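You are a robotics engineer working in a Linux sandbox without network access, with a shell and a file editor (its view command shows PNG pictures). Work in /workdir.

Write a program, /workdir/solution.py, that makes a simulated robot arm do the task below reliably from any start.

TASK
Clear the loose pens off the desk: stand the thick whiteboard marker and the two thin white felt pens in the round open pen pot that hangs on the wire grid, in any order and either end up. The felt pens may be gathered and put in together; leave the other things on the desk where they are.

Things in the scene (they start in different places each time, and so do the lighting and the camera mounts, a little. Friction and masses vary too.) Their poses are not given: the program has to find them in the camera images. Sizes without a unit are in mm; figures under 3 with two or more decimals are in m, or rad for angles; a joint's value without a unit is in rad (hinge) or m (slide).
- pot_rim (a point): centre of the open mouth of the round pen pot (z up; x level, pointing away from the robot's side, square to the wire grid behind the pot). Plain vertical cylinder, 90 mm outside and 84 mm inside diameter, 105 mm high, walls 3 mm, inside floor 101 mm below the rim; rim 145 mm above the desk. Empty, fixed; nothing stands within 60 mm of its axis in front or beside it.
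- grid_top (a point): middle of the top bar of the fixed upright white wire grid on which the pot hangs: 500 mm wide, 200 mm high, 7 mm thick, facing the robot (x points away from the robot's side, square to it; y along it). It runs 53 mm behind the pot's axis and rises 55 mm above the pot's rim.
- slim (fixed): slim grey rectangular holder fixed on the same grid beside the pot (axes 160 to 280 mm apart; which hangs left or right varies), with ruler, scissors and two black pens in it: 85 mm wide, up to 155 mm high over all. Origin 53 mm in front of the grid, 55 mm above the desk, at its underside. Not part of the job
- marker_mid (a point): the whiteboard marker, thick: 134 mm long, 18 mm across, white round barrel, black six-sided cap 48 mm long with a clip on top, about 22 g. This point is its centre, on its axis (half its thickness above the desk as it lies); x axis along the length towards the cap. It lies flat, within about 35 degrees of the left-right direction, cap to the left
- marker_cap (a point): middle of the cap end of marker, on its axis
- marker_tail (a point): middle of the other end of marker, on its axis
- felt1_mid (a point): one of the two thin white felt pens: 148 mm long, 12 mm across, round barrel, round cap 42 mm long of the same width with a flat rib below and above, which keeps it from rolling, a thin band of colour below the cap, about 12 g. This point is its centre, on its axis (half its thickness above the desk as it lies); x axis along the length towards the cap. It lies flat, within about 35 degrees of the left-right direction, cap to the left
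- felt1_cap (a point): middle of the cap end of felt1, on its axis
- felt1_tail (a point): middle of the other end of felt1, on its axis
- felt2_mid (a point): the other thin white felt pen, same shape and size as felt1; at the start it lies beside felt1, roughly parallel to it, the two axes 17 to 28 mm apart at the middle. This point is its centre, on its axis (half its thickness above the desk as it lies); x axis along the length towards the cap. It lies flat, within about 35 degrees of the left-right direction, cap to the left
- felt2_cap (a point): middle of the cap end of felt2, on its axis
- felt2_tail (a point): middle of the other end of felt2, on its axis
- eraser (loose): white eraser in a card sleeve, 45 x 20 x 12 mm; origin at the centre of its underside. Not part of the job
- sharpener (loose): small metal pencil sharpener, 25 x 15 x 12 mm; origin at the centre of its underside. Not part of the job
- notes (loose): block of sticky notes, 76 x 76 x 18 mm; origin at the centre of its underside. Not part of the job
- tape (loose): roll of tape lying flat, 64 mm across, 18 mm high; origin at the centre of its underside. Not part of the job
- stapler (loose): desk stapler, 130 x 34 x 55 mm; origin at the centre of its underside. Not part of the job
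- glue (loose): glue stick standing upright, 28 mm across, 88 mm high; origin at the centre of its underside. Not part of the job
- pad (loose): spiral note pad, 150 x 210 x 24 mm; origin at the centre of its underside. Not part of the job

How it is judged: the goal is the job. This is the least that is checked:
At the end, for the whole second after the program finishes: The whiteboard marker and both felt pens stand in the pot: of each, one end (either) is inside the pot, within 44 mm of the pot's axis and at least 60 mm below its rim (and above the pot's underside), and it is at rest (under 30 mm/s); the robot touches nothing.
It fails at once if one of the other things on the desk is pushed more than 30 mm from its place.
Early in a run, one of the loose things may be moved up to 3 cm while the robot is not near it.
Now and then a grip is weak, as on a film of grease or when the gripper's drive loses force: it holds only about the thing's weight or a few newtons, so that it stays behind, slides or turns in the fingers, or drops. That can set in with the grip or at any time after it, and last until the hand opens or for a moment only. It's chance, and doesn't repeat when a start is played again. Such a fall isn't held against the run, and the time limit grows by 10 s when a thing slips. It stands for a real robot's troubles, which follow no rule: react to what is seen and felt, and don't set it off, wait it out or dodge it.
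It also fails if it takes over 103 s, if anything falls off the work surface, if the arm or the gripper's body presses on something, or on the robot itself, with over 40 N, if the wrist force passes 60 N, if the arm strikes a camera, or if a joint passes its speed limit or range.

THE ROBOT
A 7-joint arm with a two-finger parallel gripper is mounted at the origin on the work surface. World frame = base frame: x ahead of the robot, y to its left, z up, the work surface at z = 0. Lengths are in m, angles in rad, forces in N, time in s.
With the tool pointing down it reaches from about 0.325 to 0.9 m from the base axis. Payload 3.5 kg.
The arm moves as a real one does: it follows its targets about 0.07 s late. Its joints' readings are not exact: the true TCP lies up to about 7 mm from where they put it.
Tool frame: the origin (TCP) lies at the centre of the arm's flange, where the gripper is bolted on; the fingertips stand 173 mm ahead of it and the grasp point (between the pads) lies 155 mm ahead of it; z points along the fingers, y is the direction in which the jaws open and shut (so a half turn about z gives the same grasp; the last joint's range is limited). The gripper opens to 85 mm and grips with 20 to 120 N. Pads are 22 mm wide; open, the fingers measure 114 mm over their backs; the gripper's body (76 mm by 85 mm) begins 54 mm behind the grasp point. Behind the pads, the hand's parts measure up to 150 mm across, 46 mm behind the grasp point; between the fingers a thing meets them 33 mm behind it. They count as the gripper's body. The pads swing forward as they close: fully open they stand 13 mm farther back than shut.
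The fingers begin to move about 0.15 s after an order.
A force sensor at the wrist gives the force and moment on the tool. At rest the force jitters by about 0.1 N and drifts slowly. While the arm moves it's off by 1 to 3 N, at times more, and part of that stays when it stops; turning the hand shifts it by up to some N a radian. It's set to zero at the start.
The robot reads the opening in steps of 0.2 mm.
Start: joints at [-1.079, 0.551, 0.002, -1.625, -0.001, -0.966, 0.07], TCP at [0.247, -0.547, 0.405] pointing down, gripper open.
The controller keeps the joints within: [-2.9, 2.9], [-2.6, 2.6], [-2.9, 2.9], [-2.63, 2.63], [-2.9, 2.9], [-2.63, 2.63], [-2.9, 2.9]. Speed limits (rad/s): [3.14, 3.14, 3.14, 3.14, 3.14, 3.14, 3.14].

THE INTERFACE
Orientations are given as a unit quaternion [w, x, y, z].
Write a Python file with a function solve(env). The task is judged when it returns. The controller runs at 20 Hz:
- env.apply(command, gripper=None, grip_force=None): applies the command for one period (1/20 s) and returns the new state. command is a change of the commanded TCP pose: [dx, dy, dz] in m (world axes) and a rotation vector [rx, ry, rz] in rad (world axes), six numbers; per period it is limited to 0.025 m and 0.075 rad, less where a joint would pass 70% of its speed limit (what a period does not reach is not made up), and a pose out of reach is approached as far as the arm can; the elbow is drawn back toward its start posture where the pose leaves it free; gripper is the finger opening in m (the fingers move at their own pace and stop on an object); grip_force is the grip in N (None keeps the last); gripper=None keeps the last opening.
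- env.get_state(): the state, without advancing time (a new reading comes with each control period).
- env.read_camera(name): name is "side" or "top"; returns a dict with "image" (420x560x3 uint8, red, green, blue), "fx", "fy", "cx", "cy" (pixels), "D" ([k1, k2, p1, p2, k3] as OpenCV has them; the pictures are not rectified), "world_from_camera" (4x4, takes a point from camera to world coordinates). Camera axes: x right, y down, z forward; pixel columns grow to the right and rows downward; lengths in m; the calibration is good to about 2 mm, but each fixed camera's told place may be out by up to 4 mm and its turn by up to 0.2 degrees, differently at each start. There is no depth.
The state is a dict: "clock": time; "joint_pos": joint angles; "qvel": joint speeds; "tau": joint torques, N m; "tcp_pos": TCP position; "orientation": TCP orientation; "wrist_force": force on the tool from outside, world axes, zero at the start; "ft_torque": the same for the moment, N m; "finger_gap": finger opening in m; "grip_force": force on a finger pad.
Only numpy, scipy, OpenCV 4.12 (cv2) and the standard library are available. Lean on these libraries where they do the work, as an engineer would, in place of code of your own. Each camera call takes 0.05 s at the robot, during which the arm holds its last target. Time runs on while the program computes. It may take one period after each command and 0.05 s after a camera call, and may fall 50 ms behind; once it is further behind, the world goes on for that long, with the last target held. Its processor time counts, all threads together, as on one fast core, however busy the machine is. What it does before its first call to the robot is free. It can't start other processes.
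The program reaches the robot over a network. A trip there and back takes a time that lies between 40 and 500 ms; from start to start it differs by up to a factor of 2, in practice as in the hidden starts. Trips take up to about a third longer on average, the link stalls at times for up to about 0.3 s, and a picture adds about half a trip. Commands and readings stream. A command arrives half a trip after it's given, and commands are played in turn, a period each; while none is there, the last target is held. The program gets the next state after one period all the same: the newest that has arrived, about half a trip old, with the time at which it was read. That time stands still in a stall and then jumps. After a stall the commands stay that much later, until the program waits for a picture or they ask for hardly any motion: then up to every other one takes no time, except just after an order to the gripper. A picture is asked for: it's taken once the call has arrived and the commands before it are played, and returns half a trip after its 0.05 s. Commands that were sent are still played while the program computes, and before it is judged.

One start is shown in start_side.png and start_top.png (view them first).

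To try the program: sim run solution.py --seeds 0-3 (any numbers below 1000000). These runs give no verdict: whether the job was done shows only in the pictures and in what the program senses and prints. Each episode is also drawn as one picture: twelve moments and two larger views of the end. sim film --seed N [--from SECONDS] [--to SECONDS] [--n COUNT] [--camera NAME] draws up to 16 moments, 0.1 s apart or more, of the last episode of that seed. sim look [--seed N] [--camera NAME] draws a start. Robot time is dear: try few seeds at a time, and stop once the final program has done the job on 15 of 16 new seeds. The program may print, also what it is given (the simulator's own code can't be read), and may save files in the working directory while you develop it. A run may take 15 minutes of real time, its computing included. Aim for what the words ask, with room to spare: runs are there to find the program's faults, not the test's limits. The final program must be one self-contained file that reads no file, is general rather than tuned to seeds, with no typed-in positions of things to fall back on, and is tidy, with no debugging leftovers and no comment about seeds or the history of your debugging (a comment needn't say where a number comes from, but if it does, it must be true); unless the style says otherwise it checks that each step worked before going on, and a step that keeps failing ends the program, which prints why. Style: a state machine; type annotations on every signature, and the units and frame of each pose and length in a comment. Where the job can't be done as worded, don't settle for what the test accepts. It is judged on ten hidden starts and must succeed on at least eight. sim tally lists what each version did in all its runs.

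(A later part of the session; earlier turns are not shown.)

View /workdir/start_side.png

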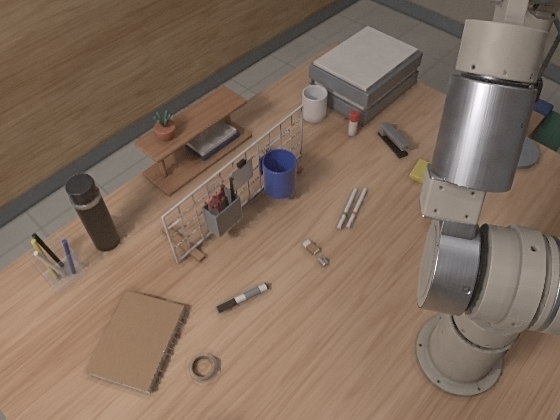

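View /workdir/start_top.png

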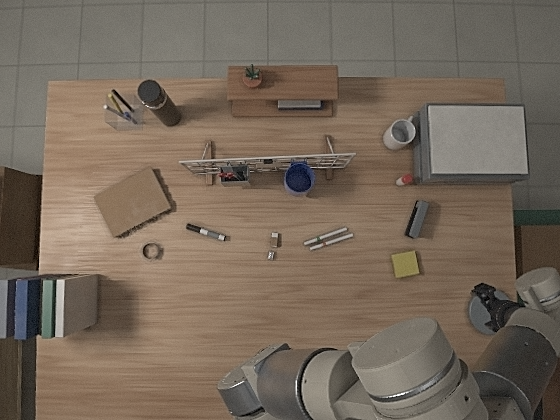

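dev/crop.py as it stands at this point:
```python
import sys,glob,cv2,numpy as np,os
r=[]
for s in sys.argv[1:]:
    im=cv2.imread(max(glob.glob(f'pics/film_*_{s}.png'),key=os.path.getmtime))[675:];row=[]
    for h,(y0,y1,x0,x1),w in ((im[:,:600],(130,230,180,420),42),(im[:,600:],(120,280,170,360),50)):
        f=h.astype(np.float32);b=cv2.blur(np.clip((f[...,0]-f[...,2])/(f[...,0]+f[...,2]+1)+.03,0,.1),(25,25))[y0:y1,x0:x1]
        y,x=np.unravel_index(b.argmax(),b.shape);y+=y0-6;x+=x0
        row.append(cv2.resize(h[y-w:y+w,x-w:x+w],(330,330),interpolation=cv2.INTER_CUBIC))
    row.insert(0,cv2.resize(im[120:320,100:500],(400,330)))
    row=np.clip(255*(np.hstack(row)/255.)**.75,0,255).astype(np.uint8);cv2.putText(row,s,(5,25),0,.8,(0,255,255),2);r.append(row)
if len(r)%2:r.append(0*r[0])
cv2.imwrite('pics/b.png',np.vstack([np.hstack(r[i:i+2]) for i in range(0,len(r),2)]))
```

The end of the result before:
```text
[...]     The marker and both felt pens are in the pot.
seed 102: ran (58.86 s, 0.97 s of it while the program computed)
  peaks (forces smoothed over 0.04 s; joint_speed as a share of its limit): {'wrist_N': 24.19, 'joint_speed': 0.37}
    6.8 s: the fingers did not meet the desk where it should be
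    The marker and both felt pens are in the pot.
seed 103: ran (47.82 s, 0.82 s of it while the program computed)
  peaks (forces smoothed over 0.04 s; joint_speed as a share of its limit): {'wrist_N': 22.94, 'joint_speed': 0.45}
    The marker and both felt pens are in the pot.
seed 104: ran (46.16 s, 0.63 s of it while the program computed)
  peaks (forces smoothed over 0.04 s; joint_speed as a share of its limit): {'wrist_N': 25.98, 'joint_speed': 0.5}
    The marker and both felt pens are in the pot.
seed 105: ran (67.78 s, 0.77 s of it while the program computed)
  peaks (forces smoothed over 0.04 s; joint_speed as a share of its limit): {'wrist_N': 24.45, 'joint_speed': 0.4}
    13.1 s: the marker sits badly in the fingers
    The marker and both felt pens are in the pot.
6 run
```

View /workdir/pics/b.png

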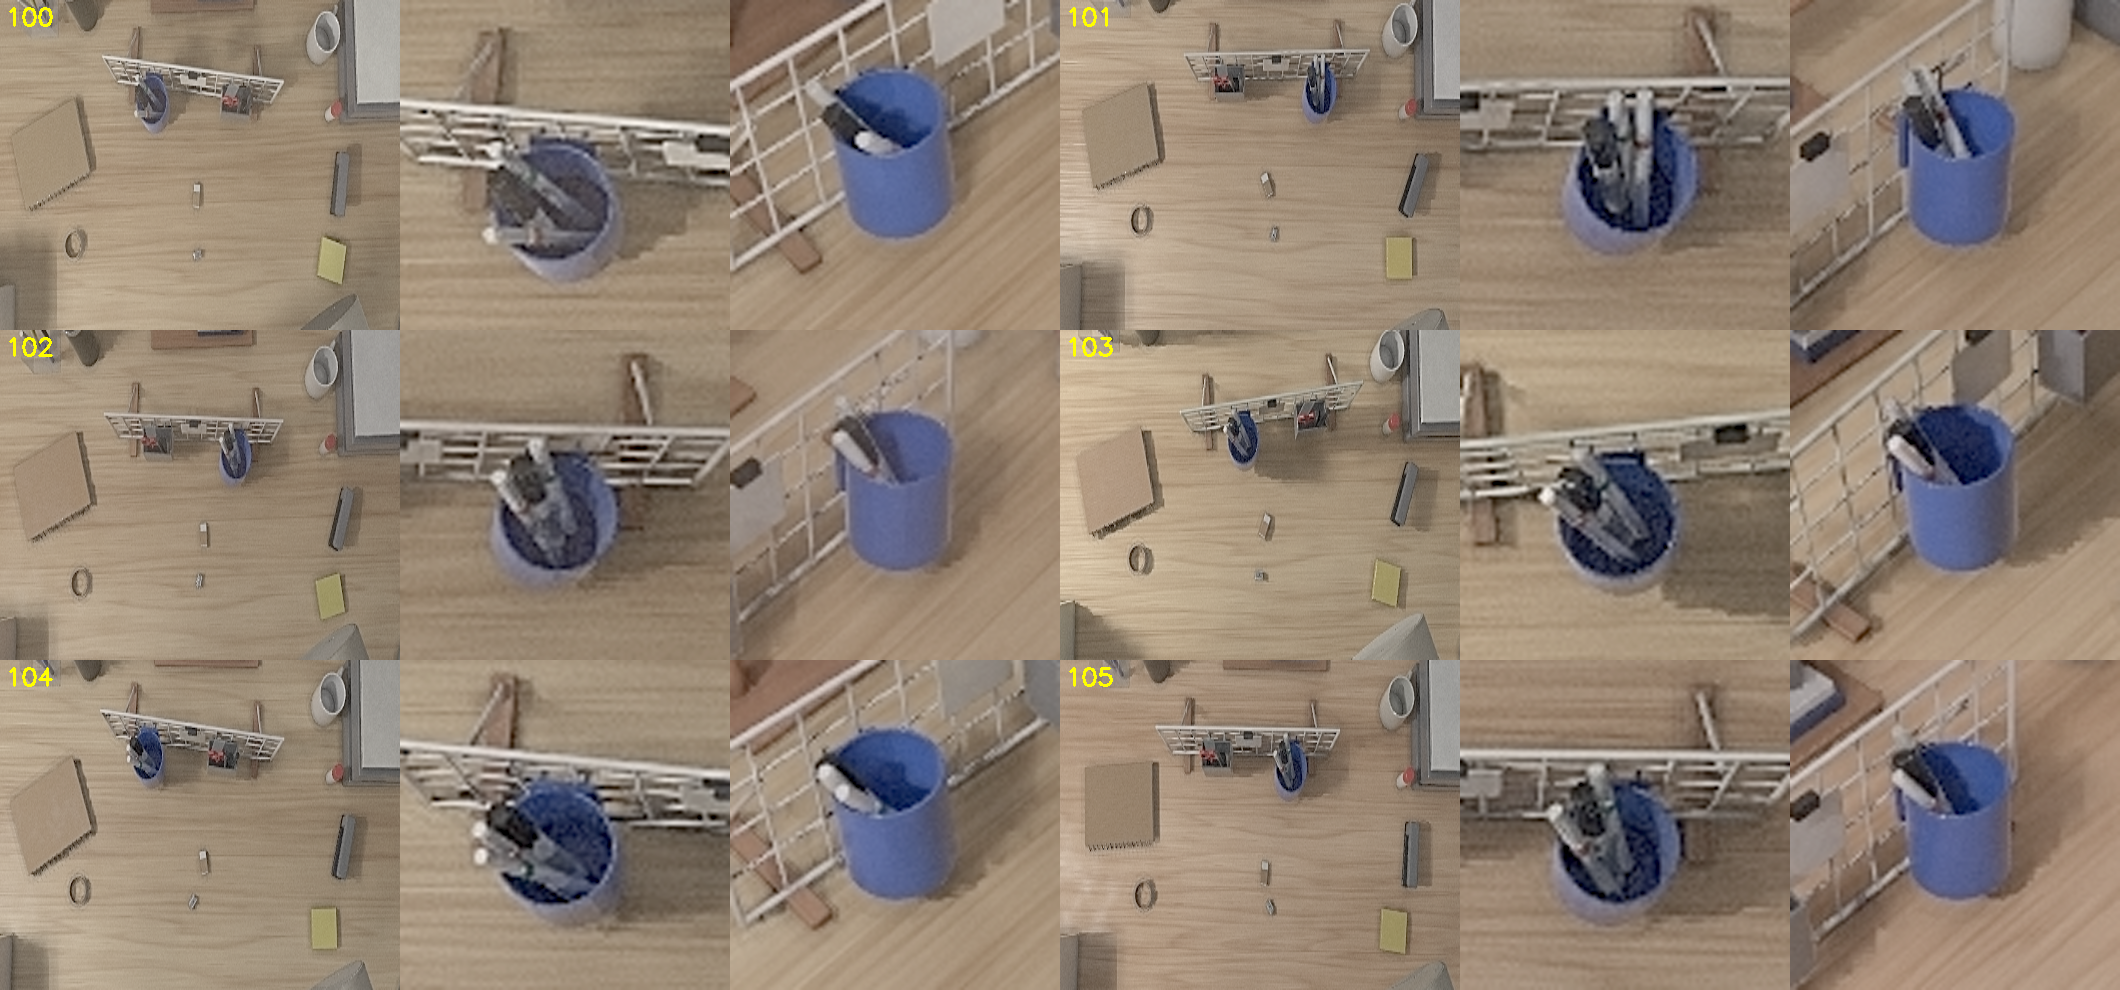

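```bash
cd /workdir && md5sum solution.py && sim run solution.py --seeds 106-110 | grep -vE 'drawn|printed'; python3 dev/crop.py 106 107 108 109 110
```

```text
46003c268d5e6f148370b3df2034f601  solution.py
seed 106: ran (51.8 s, 0.62 s of it while the program computed)
  peaks (forces smoothed over 0.04 s; joint_speed as a share of its limit): {'wrist_N': 17.44, 'joint_speed': 0.46}
    The marker and both felt pens are in the pot.
seed 107: ran (51.79 s, 0.64 s of it while the program computed)
  peaks (forces smoothed over 0.04 s; joint_speed as a share of its limit): {'wrist_N': 18.64, 'joint_speed': 0.39}
    The marker and both felt pens are in the pot.
seed 108: ran (47.62 s, 0.7 s of it while the program computed)
  peaks (forces smoothed over 0.04 s; joint_speed as a share of its limit): {'wrist_N': 19.3, 'joint_speed': 0.41}
    The marker and both felt pens are in the pot.
seed 109: ran (53.88 s, 0.65 s of it while the program computed)
  peaks (forces smoothed over 0.04 s; joint_speed as a share of its limit): {'wrist_N': 22.88, 'joint_speed': 0.47}
    The marker and both felt pens are in the pot.
seed 110: ran (78.41 s, 0.87 s of it while the program computed)
  peaks (forces smoothed over 0.04 s; joint_speed as a share of its limit): {'wrist_N': 23.71, 'joint_speed': 0.45}
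    14.5 s: the marker sits badly in the fingers
    The marker and both felt pens are in the pot.
5 run
```

View /workdir/pics/b.png

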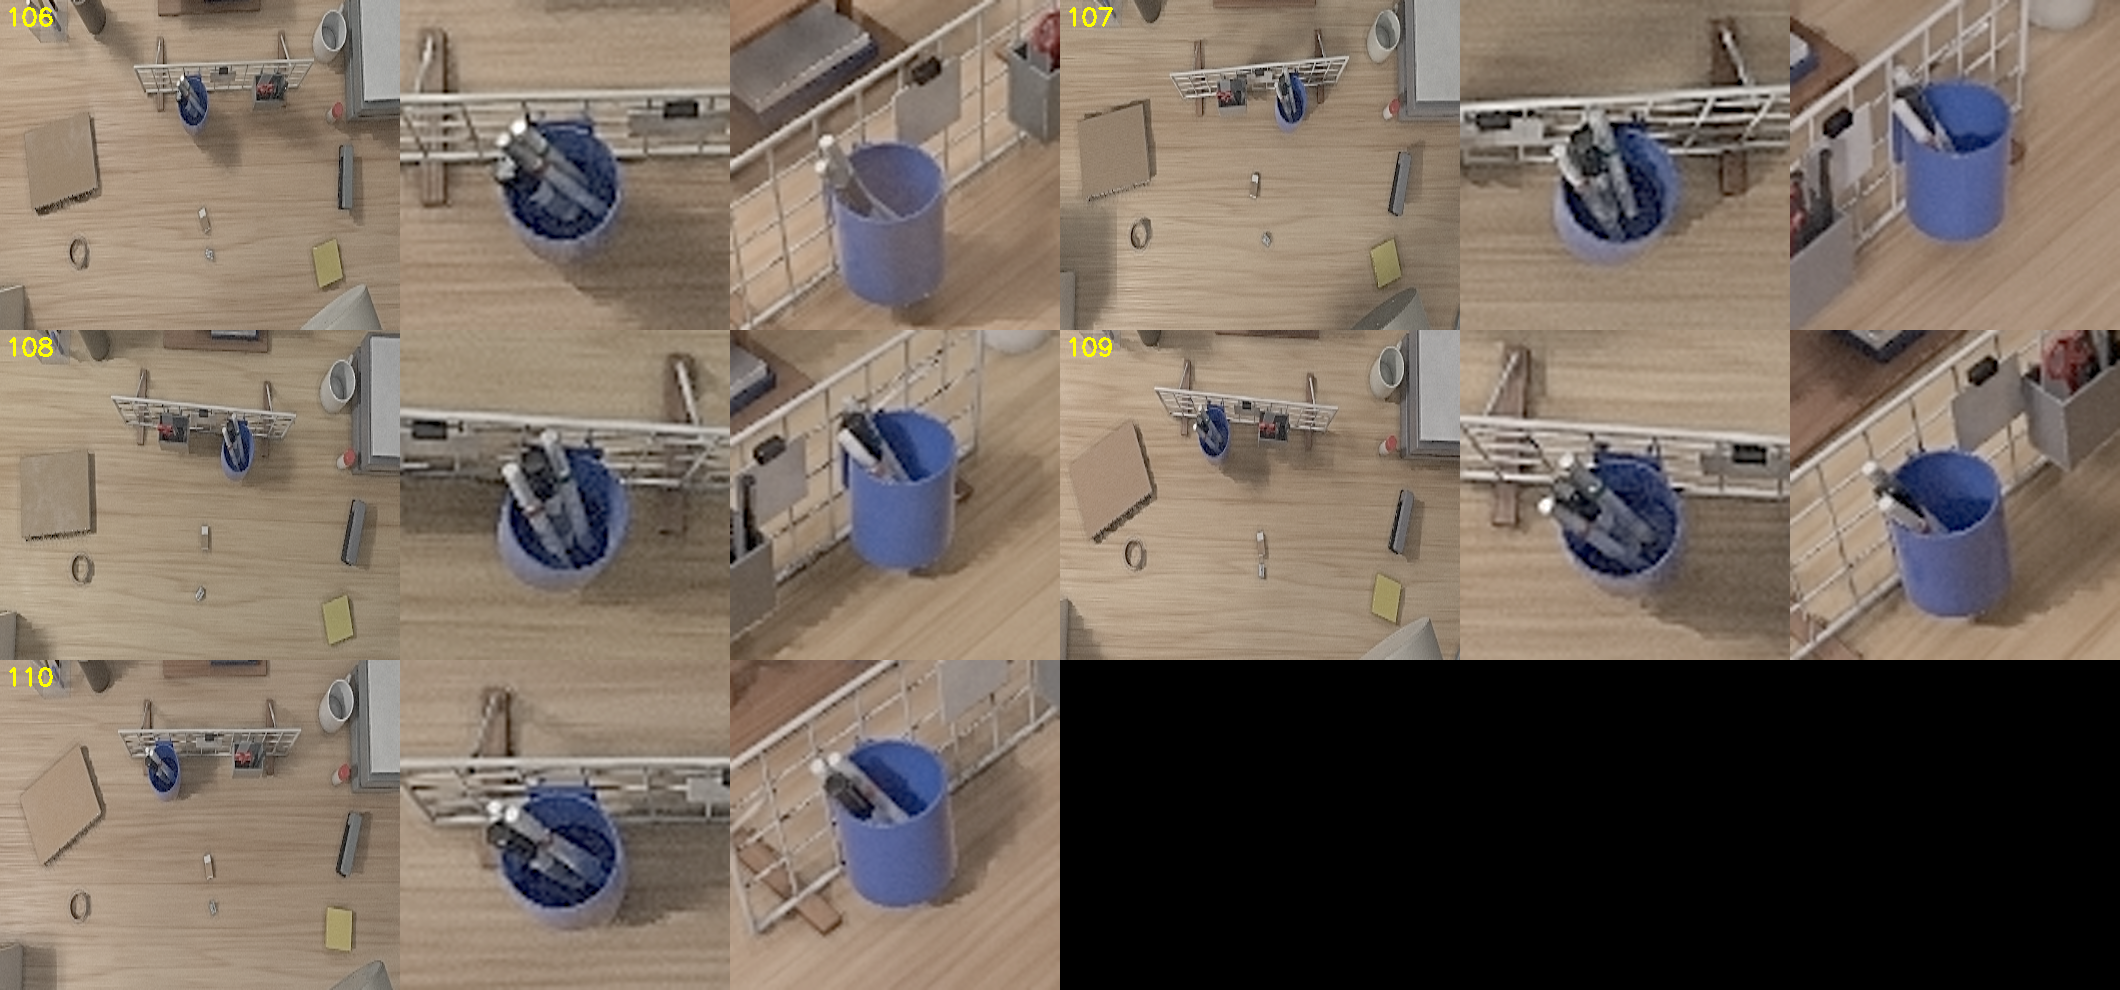

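```bash
cd /workdir && sim film --seed 110 --from 1 --to 22 --n 16; sim film --seed 105 --from 1 --to 22 --n 16; sim run solution.py --seeds 111-115 | grep -vE 'drawn|printed'; python3 dev/crop.py 111 112 113 114 115
```

```text
picture: /workdir/pics/part_2_110.png
picture: /workdir/pics/part_3_105.png
seed 111: ran (46.45 s, 0.53 s of it while the program computed)
  peaks (forces smoothed over 0.04 s; joint_speed as a share of its limit): {'wrist_N': 24.52, 'joint_speed': 0.46}
    The marker and both felt pens are in the pot.
seed 112: ran (55.73 s, 0.88 s of it while the program computed)
  peaks (forces smoothed over 0.04 s; joint_speed as a share of its limit): {'wrist_N': 16.88, 'joint_speed': 0.54}
    The marker and both felt pens are in the pot.
seed 113: ran (50.62 s, 0.74 s of it while the program computed)
  peaks (forces smoothed over 0.04 s; joint_speed as a share of its limit): {'wrist_N': 25.86, 'joint_speed': 0.38}
    The marker and both felt pens are in the pot.
seed 114: ran (51.44 s, 0.67 s of it while the program computed)
  peaks (forces smoothed over 0.04 s; joint_speed as a share of its limit): {'wrist_N': 25.97, 'joint_speed': 0.44}
    The marker and both felt pens are in the pot.
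seed 115: ran (50.54 s, 0.53 s of it while the program computed)
  peaks (forces smoothed over 0.04 s; joint_speed as a share of its limit): {'wrist_N': 25.74, 'joint_speed': 0.37}
    The marker and both felt pens are in the pot.
5 run
```

View /workdir/pics/b.png

View /workdir/pics/part_2_110.png

View /workdir/pics/part_3_105.png

```bash
cd /workdir && sim tally | tail -40; md5sum solution.py; grep -nEi 'seed|debug|open\(|pickle|#DEV' solution.py
```

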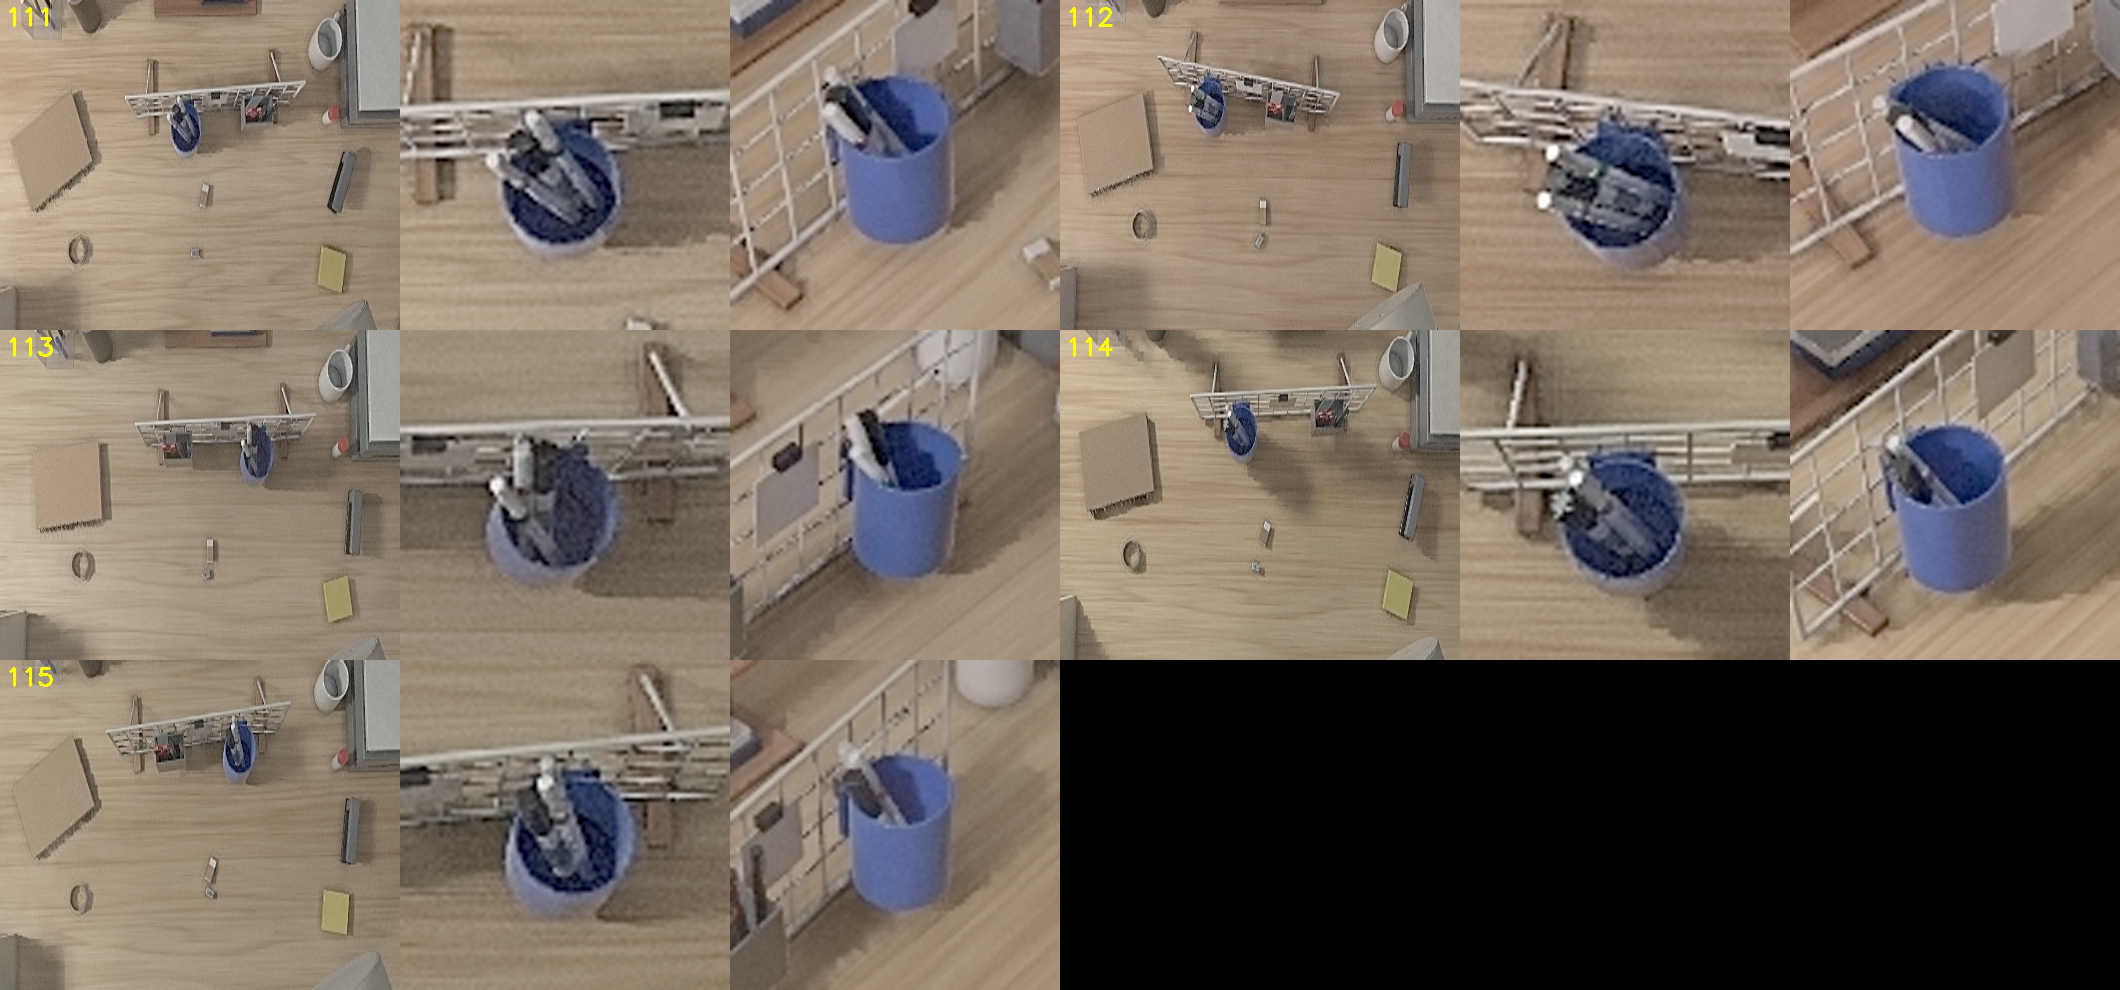

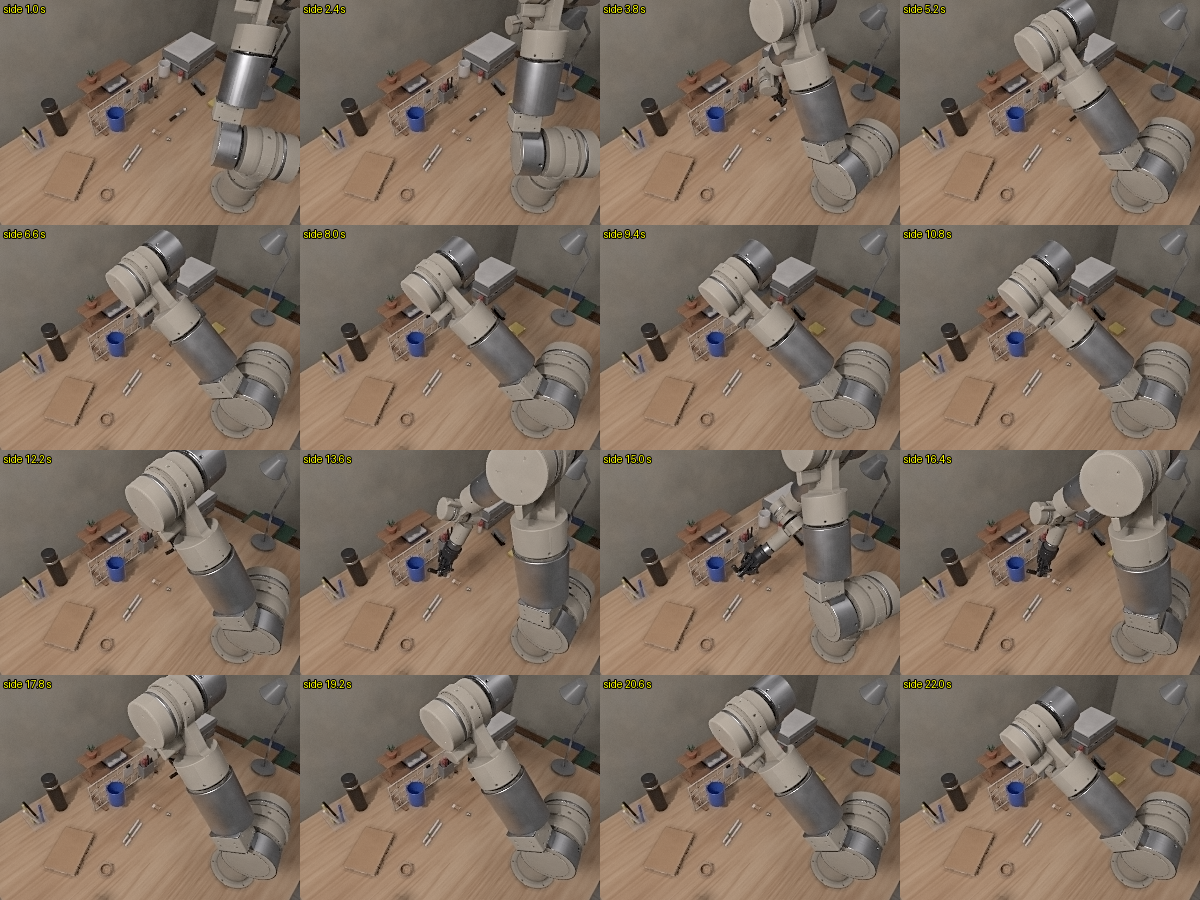

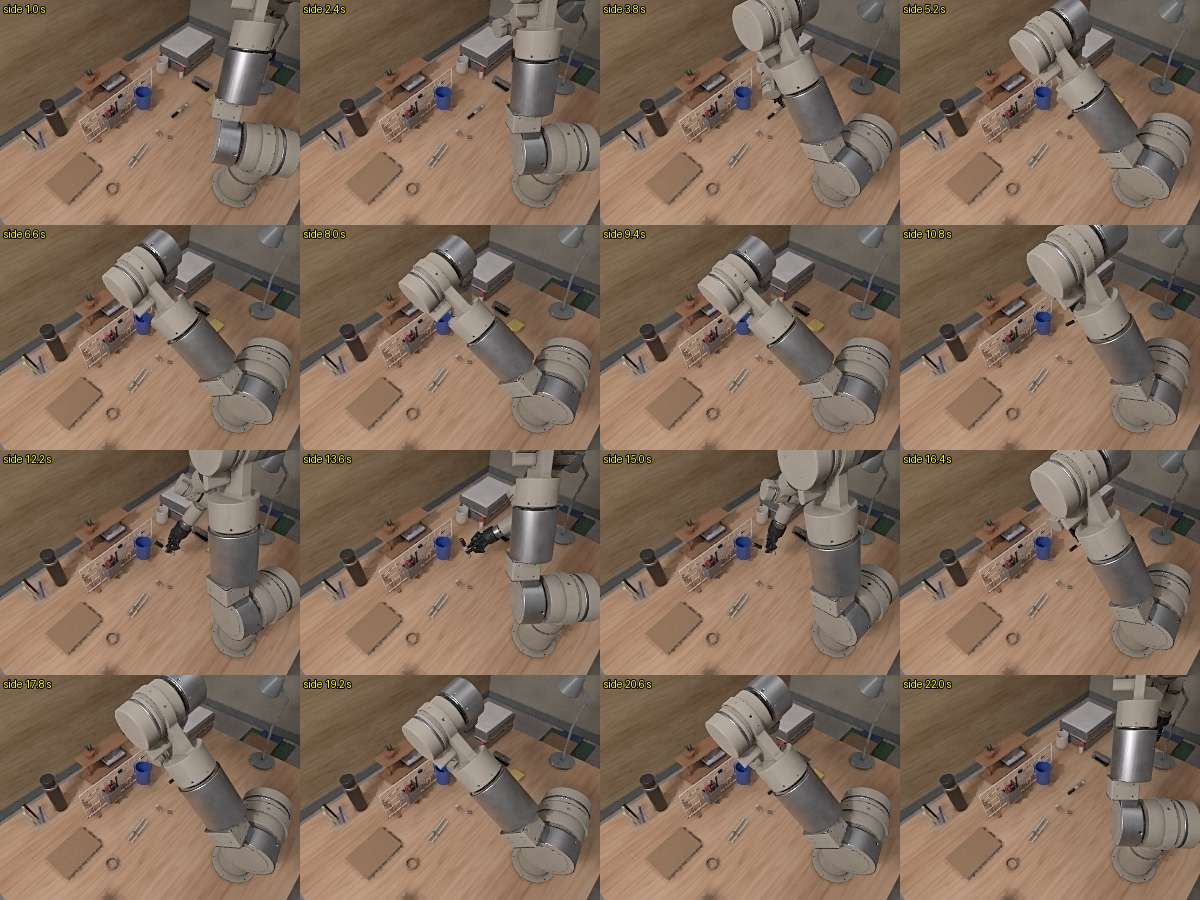

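```text
version 1, dev/capture.py: 2 runs, on seeds 0-1; peak wrist force 0 N, highest fall 0 mm
version 2, dev/capture.py: 10 runs, on seeds 2-11; peak wrist force 0 N, highest fall 0 mm
version 3, dev/capture.py: 10 runs, on seeds 2-11; peak wrist force 0 N, highest fall 0 mm
version 4, dev/probe.py: 1 runs, on seeds 1; peak wrist force 20 N, highest fall 32 mm
version 5, dev/trial.py: 3 runs, on seeds 1-3; peak wrist force 26 N, highest fall 39 mm
version 6, dev/exp.py: 1 runs, on seeds 3; peak wrist force 27 N, highest fall 0 mm
version 7, dev/exp.py: 1 runs, on seeds 1; peak wrist force 49 N, highest fall 2 mm
version 8, dev/trial.py: 5 runs, on seeds 1,4-7; peak wrist force 29 N, highest fall 134 mm
version 9, dev/trial.py: 6 runs, on seeds 4-6,8-10; peak wrist force 36 N, highest fall 47 mm
version 10, dev/trial.py: 8 runs, on seeds 6,9,20-25; peak wrist force 25 N, highest fall 172 mm
version 11, dev/inj.py: 4 runs, on seeds 20,22-24; peak wrist force 23 N, highest fall 120 mm
version 12, solution.py as it stands: 16 runs, on seeds 100-115; peak wrist force 26 N, highest fall 47 mm
46003c268d5e6f148370b3df2034f601  solution.py
286:        seeds = allowed & thin & (ridge > 0.45) & (ridge >= ndimage.maximum_filter(ridge, 3) - 0.05)
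287:        seeds &= np.indices(MAP_SHAPE).sum(axis=0) % 3 == 0
288:        xy = map_points()[seeds]
519:def in_the_open(pose: Pose, pot: Pot) -> Pose:
786:    def open(self, opening: float) -> None:
788:        def is_open() -> bool:
900:        self.arm.sweep([in_the_open(above, self.pot), above, pose.at_z(0.065)])
923:            self.arm.open(self.grasp.opening)
926:            self.arm.open(self.grasp.opening)
939:            self.arm.open(self.grasp.opening)
948:        self.arm.open(self.grasp.opening)
954:        path = [above, in_the_open(above, self.pot), replace(station, tilt=0.0), station]
991:        self.arm.open(release_opening(self.hold))
1001:        self.arm.move([replace(self.station(), tilt=0.0), in_the_open(above, self.pot), above])
1003:        self.arm.open(self.grasp.opening)
1009:        near_rack = np.linalg.norm(in_the_open(pose, self.pot).pinch - pose.pinch) > 0.05
1012:        self.arm.move([raised, in_the_open(raised, self.pot), replace(self.home, heading=heading)])
```

```bash
cd /workdir && cat dev/crop.py; ls pics | tail -30; sim film --seed 110 --from 0.5 --to 3.5 --n 2 --camera top; sim film --seed 115 --from 41 --to 51 --n 4 --camera side;  sim film --seed 114 --from 42 --to 52 --n 4 --camera side; sim tally --help | head -20
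```

```text
import sys,glob,cv2,numpy as np,os
r=[]
for s in sys.argv[1:]:
    im=cv2.imread(max(glob.glob(f'pics/film_*_{s}.png'),key=os.path.getmtime))[675:];row=[]
    for h,(y0,y1,x0,x1),w in ((im[:,:600],(130,230,180,420),42),(im[:,600:],(120,280,170,360),50)):
        f=h.astype(np.float32);b=cv2.blur(np.clip((f[...,0]-f[...,2])/(f[...,0]+f[...,2]+1)+.03,0,.1),(25,25))[y0:y1,x0:x1]
        y,x=np.unravel_index(b.argmax(),b.shape);y+=y0-6;x+=x0
        row.append(cv2.resize(h[y-w:y+w,x-w:x+w],(330,330),interpolation=cv2.INTER_CUBIC))
    row.insert(0,cv2.resize(im[120:320,100:500],(400,330)))
    row=np.clip(255*(np.hstack(row)/255.)**.75,0,255).astype(np.uint8);cv2.putText(row,s,(5,25),0,.8,(0,255,255),2);r.append(row)
if len(r)%2:r.append(0*r[0])
cv2.imwrite('pics/b.png',np.vstack([np.hstack(r[i:i+2]) for i in range(0,len(r),2)]))
film_51_23.png
film_51_24.png
film_57_100.png
film_57_101.png
film_57_102.png
film_57_103.png
film_57_104.png
film_57_105.png
film_62_106.png
film_62_107.png
film_62_108.png
film_62_109.png
film_62_110.png
film_67_111.png
film_67_112.png
film_67_113.png
film_67_114.png
film_67_115.png
look_1.png
look_2.png
look_3.png
look_4.png
mos_side.png
mos_top.png
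part_0_1.png
part_1_5.png
part_2_110.png
part_3_105.png
r_side.png
r_top.png
picture: /workdir/pics/part_4_110.png
picture: /workdir/pics/part_5_115.png
picture: /workdir/pics/part_6_114.png
usage: sim tally [-h] [program]

positional arguments:
  program

options:
  -h, --help  show this help message and exit
```

View /workdir/pics/part_4_110.png

```bash
cd /workdir && sim film --seed 115 --from 50 --to 50.5 --n 1 --camera top; sim film --seed 114 --from 51 --to 51.4 --n 1 --camera top; python3 -c "
import cv2,glob
for f in sorted(glob.glob('pics/part_[5-9]_*')): print(f,cv2.imread(f).shape)"
```

View /workdir/pics/film_67_115.png

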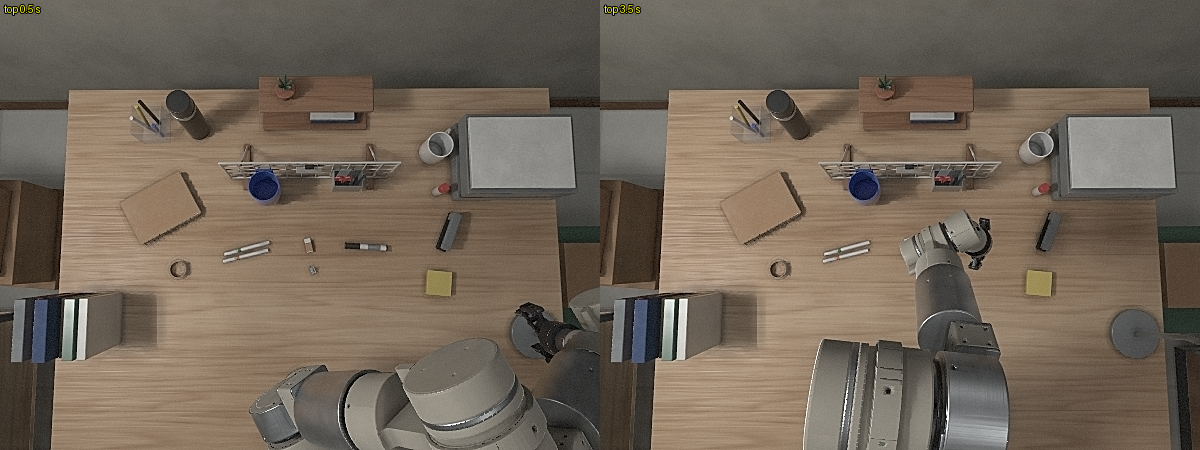

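```text
picture: /workdir/pics/part_7_115.png
picture: /workdir/pics/part_8_114.png
pics/part_5_115.png (900, 1200, 3)
pics/part_6_114.png (900, 1200, 3)
pics/part_7_115.png (450, 1200, 3)
pics/part_8_114.png (450, 1200, 3)
```

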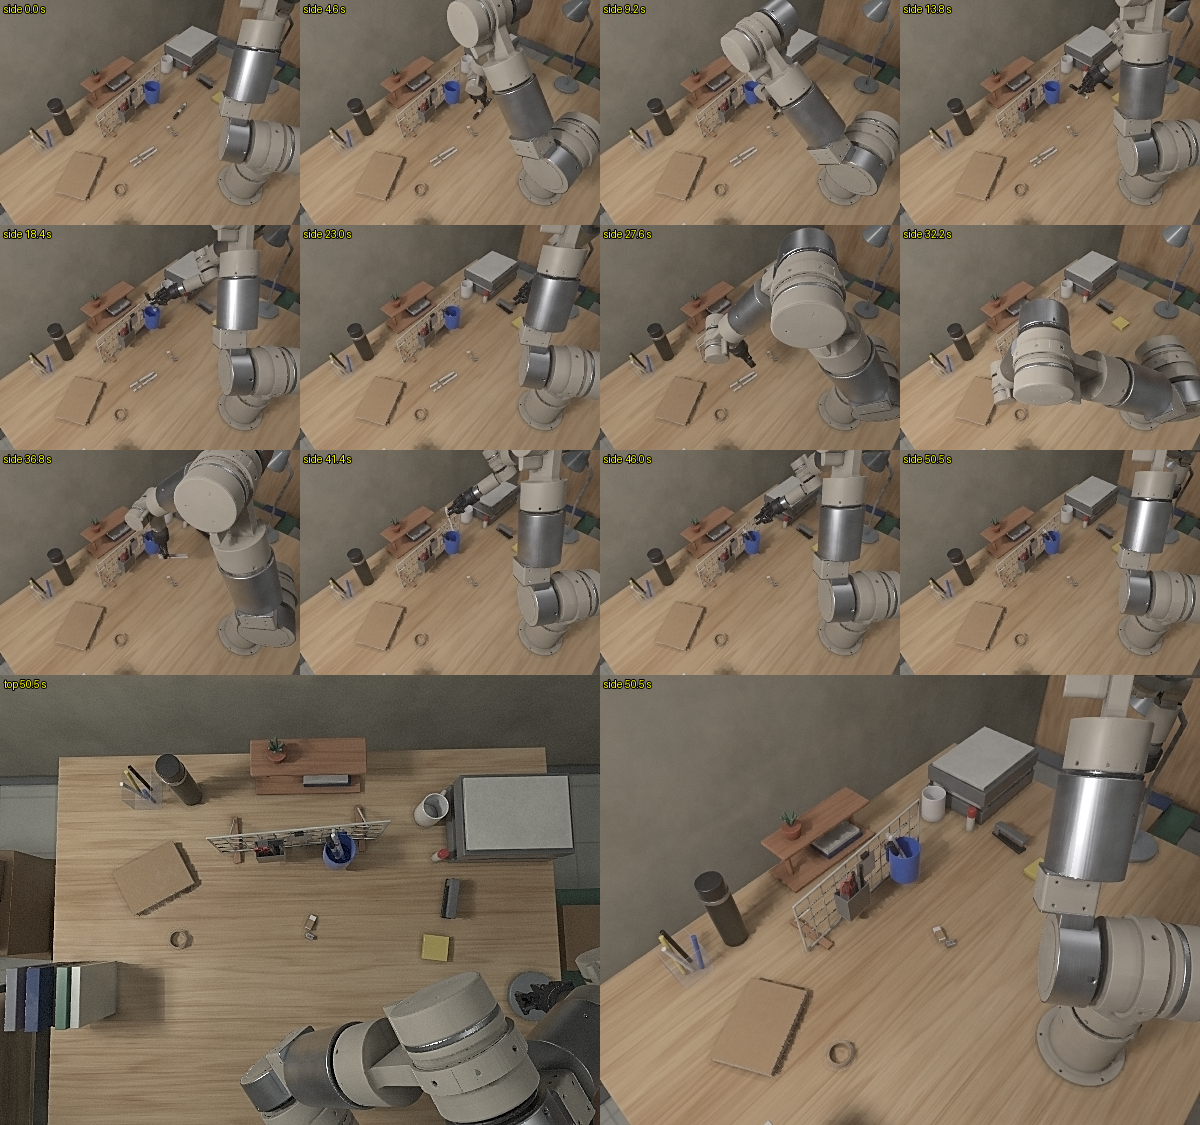

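```bash
cd /workdir && python3 - <<'E'
import cv2,numpy as np
def up(a): 
    a=cv2.resize(a,(450,450),interpolation=cv2.INTER_LANCZOS4); return np.clip(255*(a/255.)**.7,0,255).astype(np.uint8)
rows=[]
for s,side,top,(tx,ty),(sx,sy) in ((115,'part_5_115','part_7_115',(338,170),(302,172)),(114,'part_6_114','part_8_114',(243,178),(222,220))):
    t=cv2.imread(f'pics/{top}.png');S=cv2.imread(f'pics/{side}.png')
    f=S[450:,600:].astype(np.float32);b=cv2.blur(np.clip((f[...,0]-f[...,2])/(f[...,0]+f[...,2]+1)+.03,0,.1),(25,25))[120:280,170:360]
    y,x=np.unravel_index(b.argmax(),b.shape);sy,sx=y+108,x+170
    rows.append(np.hstack([up(t[ty-28:ty+28,tx-28:tx+28]),up(S[sy-55:sy+25,sx-40:sx+40]),up(S[sy-45:sy+25,600+sx-35:600+sx+35]),up(S[450+sy-32:450+sy+24,600+sx-28:600+sx+28])]))
cv2.imwrite('pics/c.png',np.vstack(rows))
E
```

View /workdir/pics/c.png

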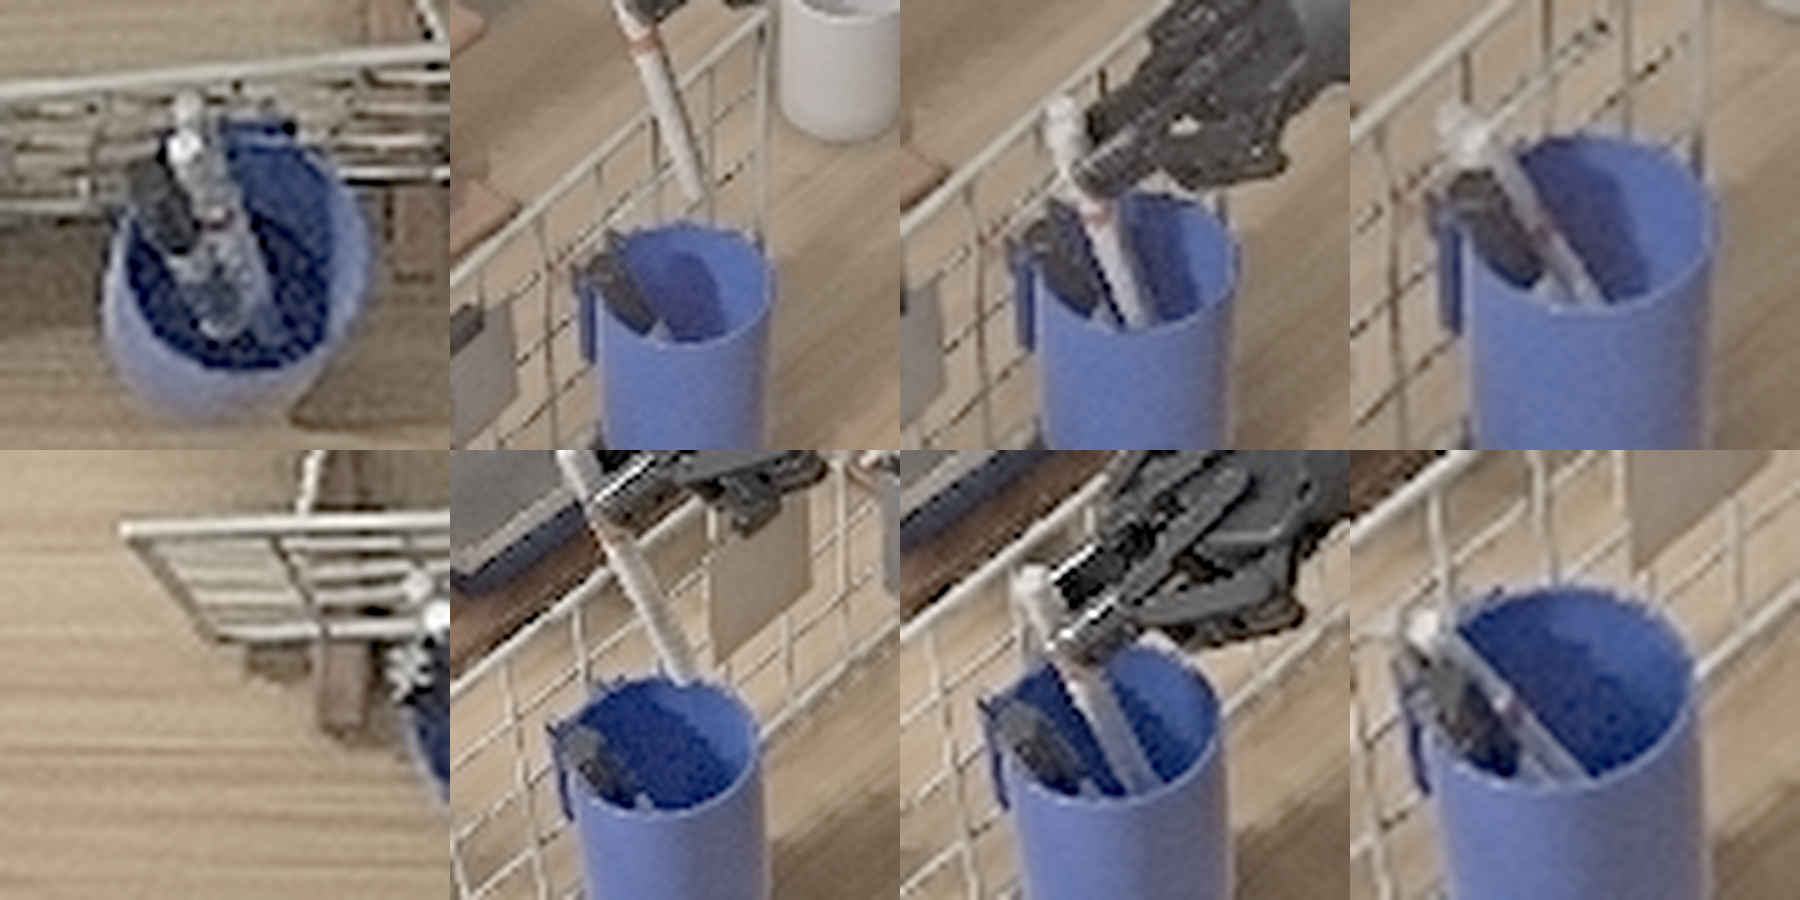

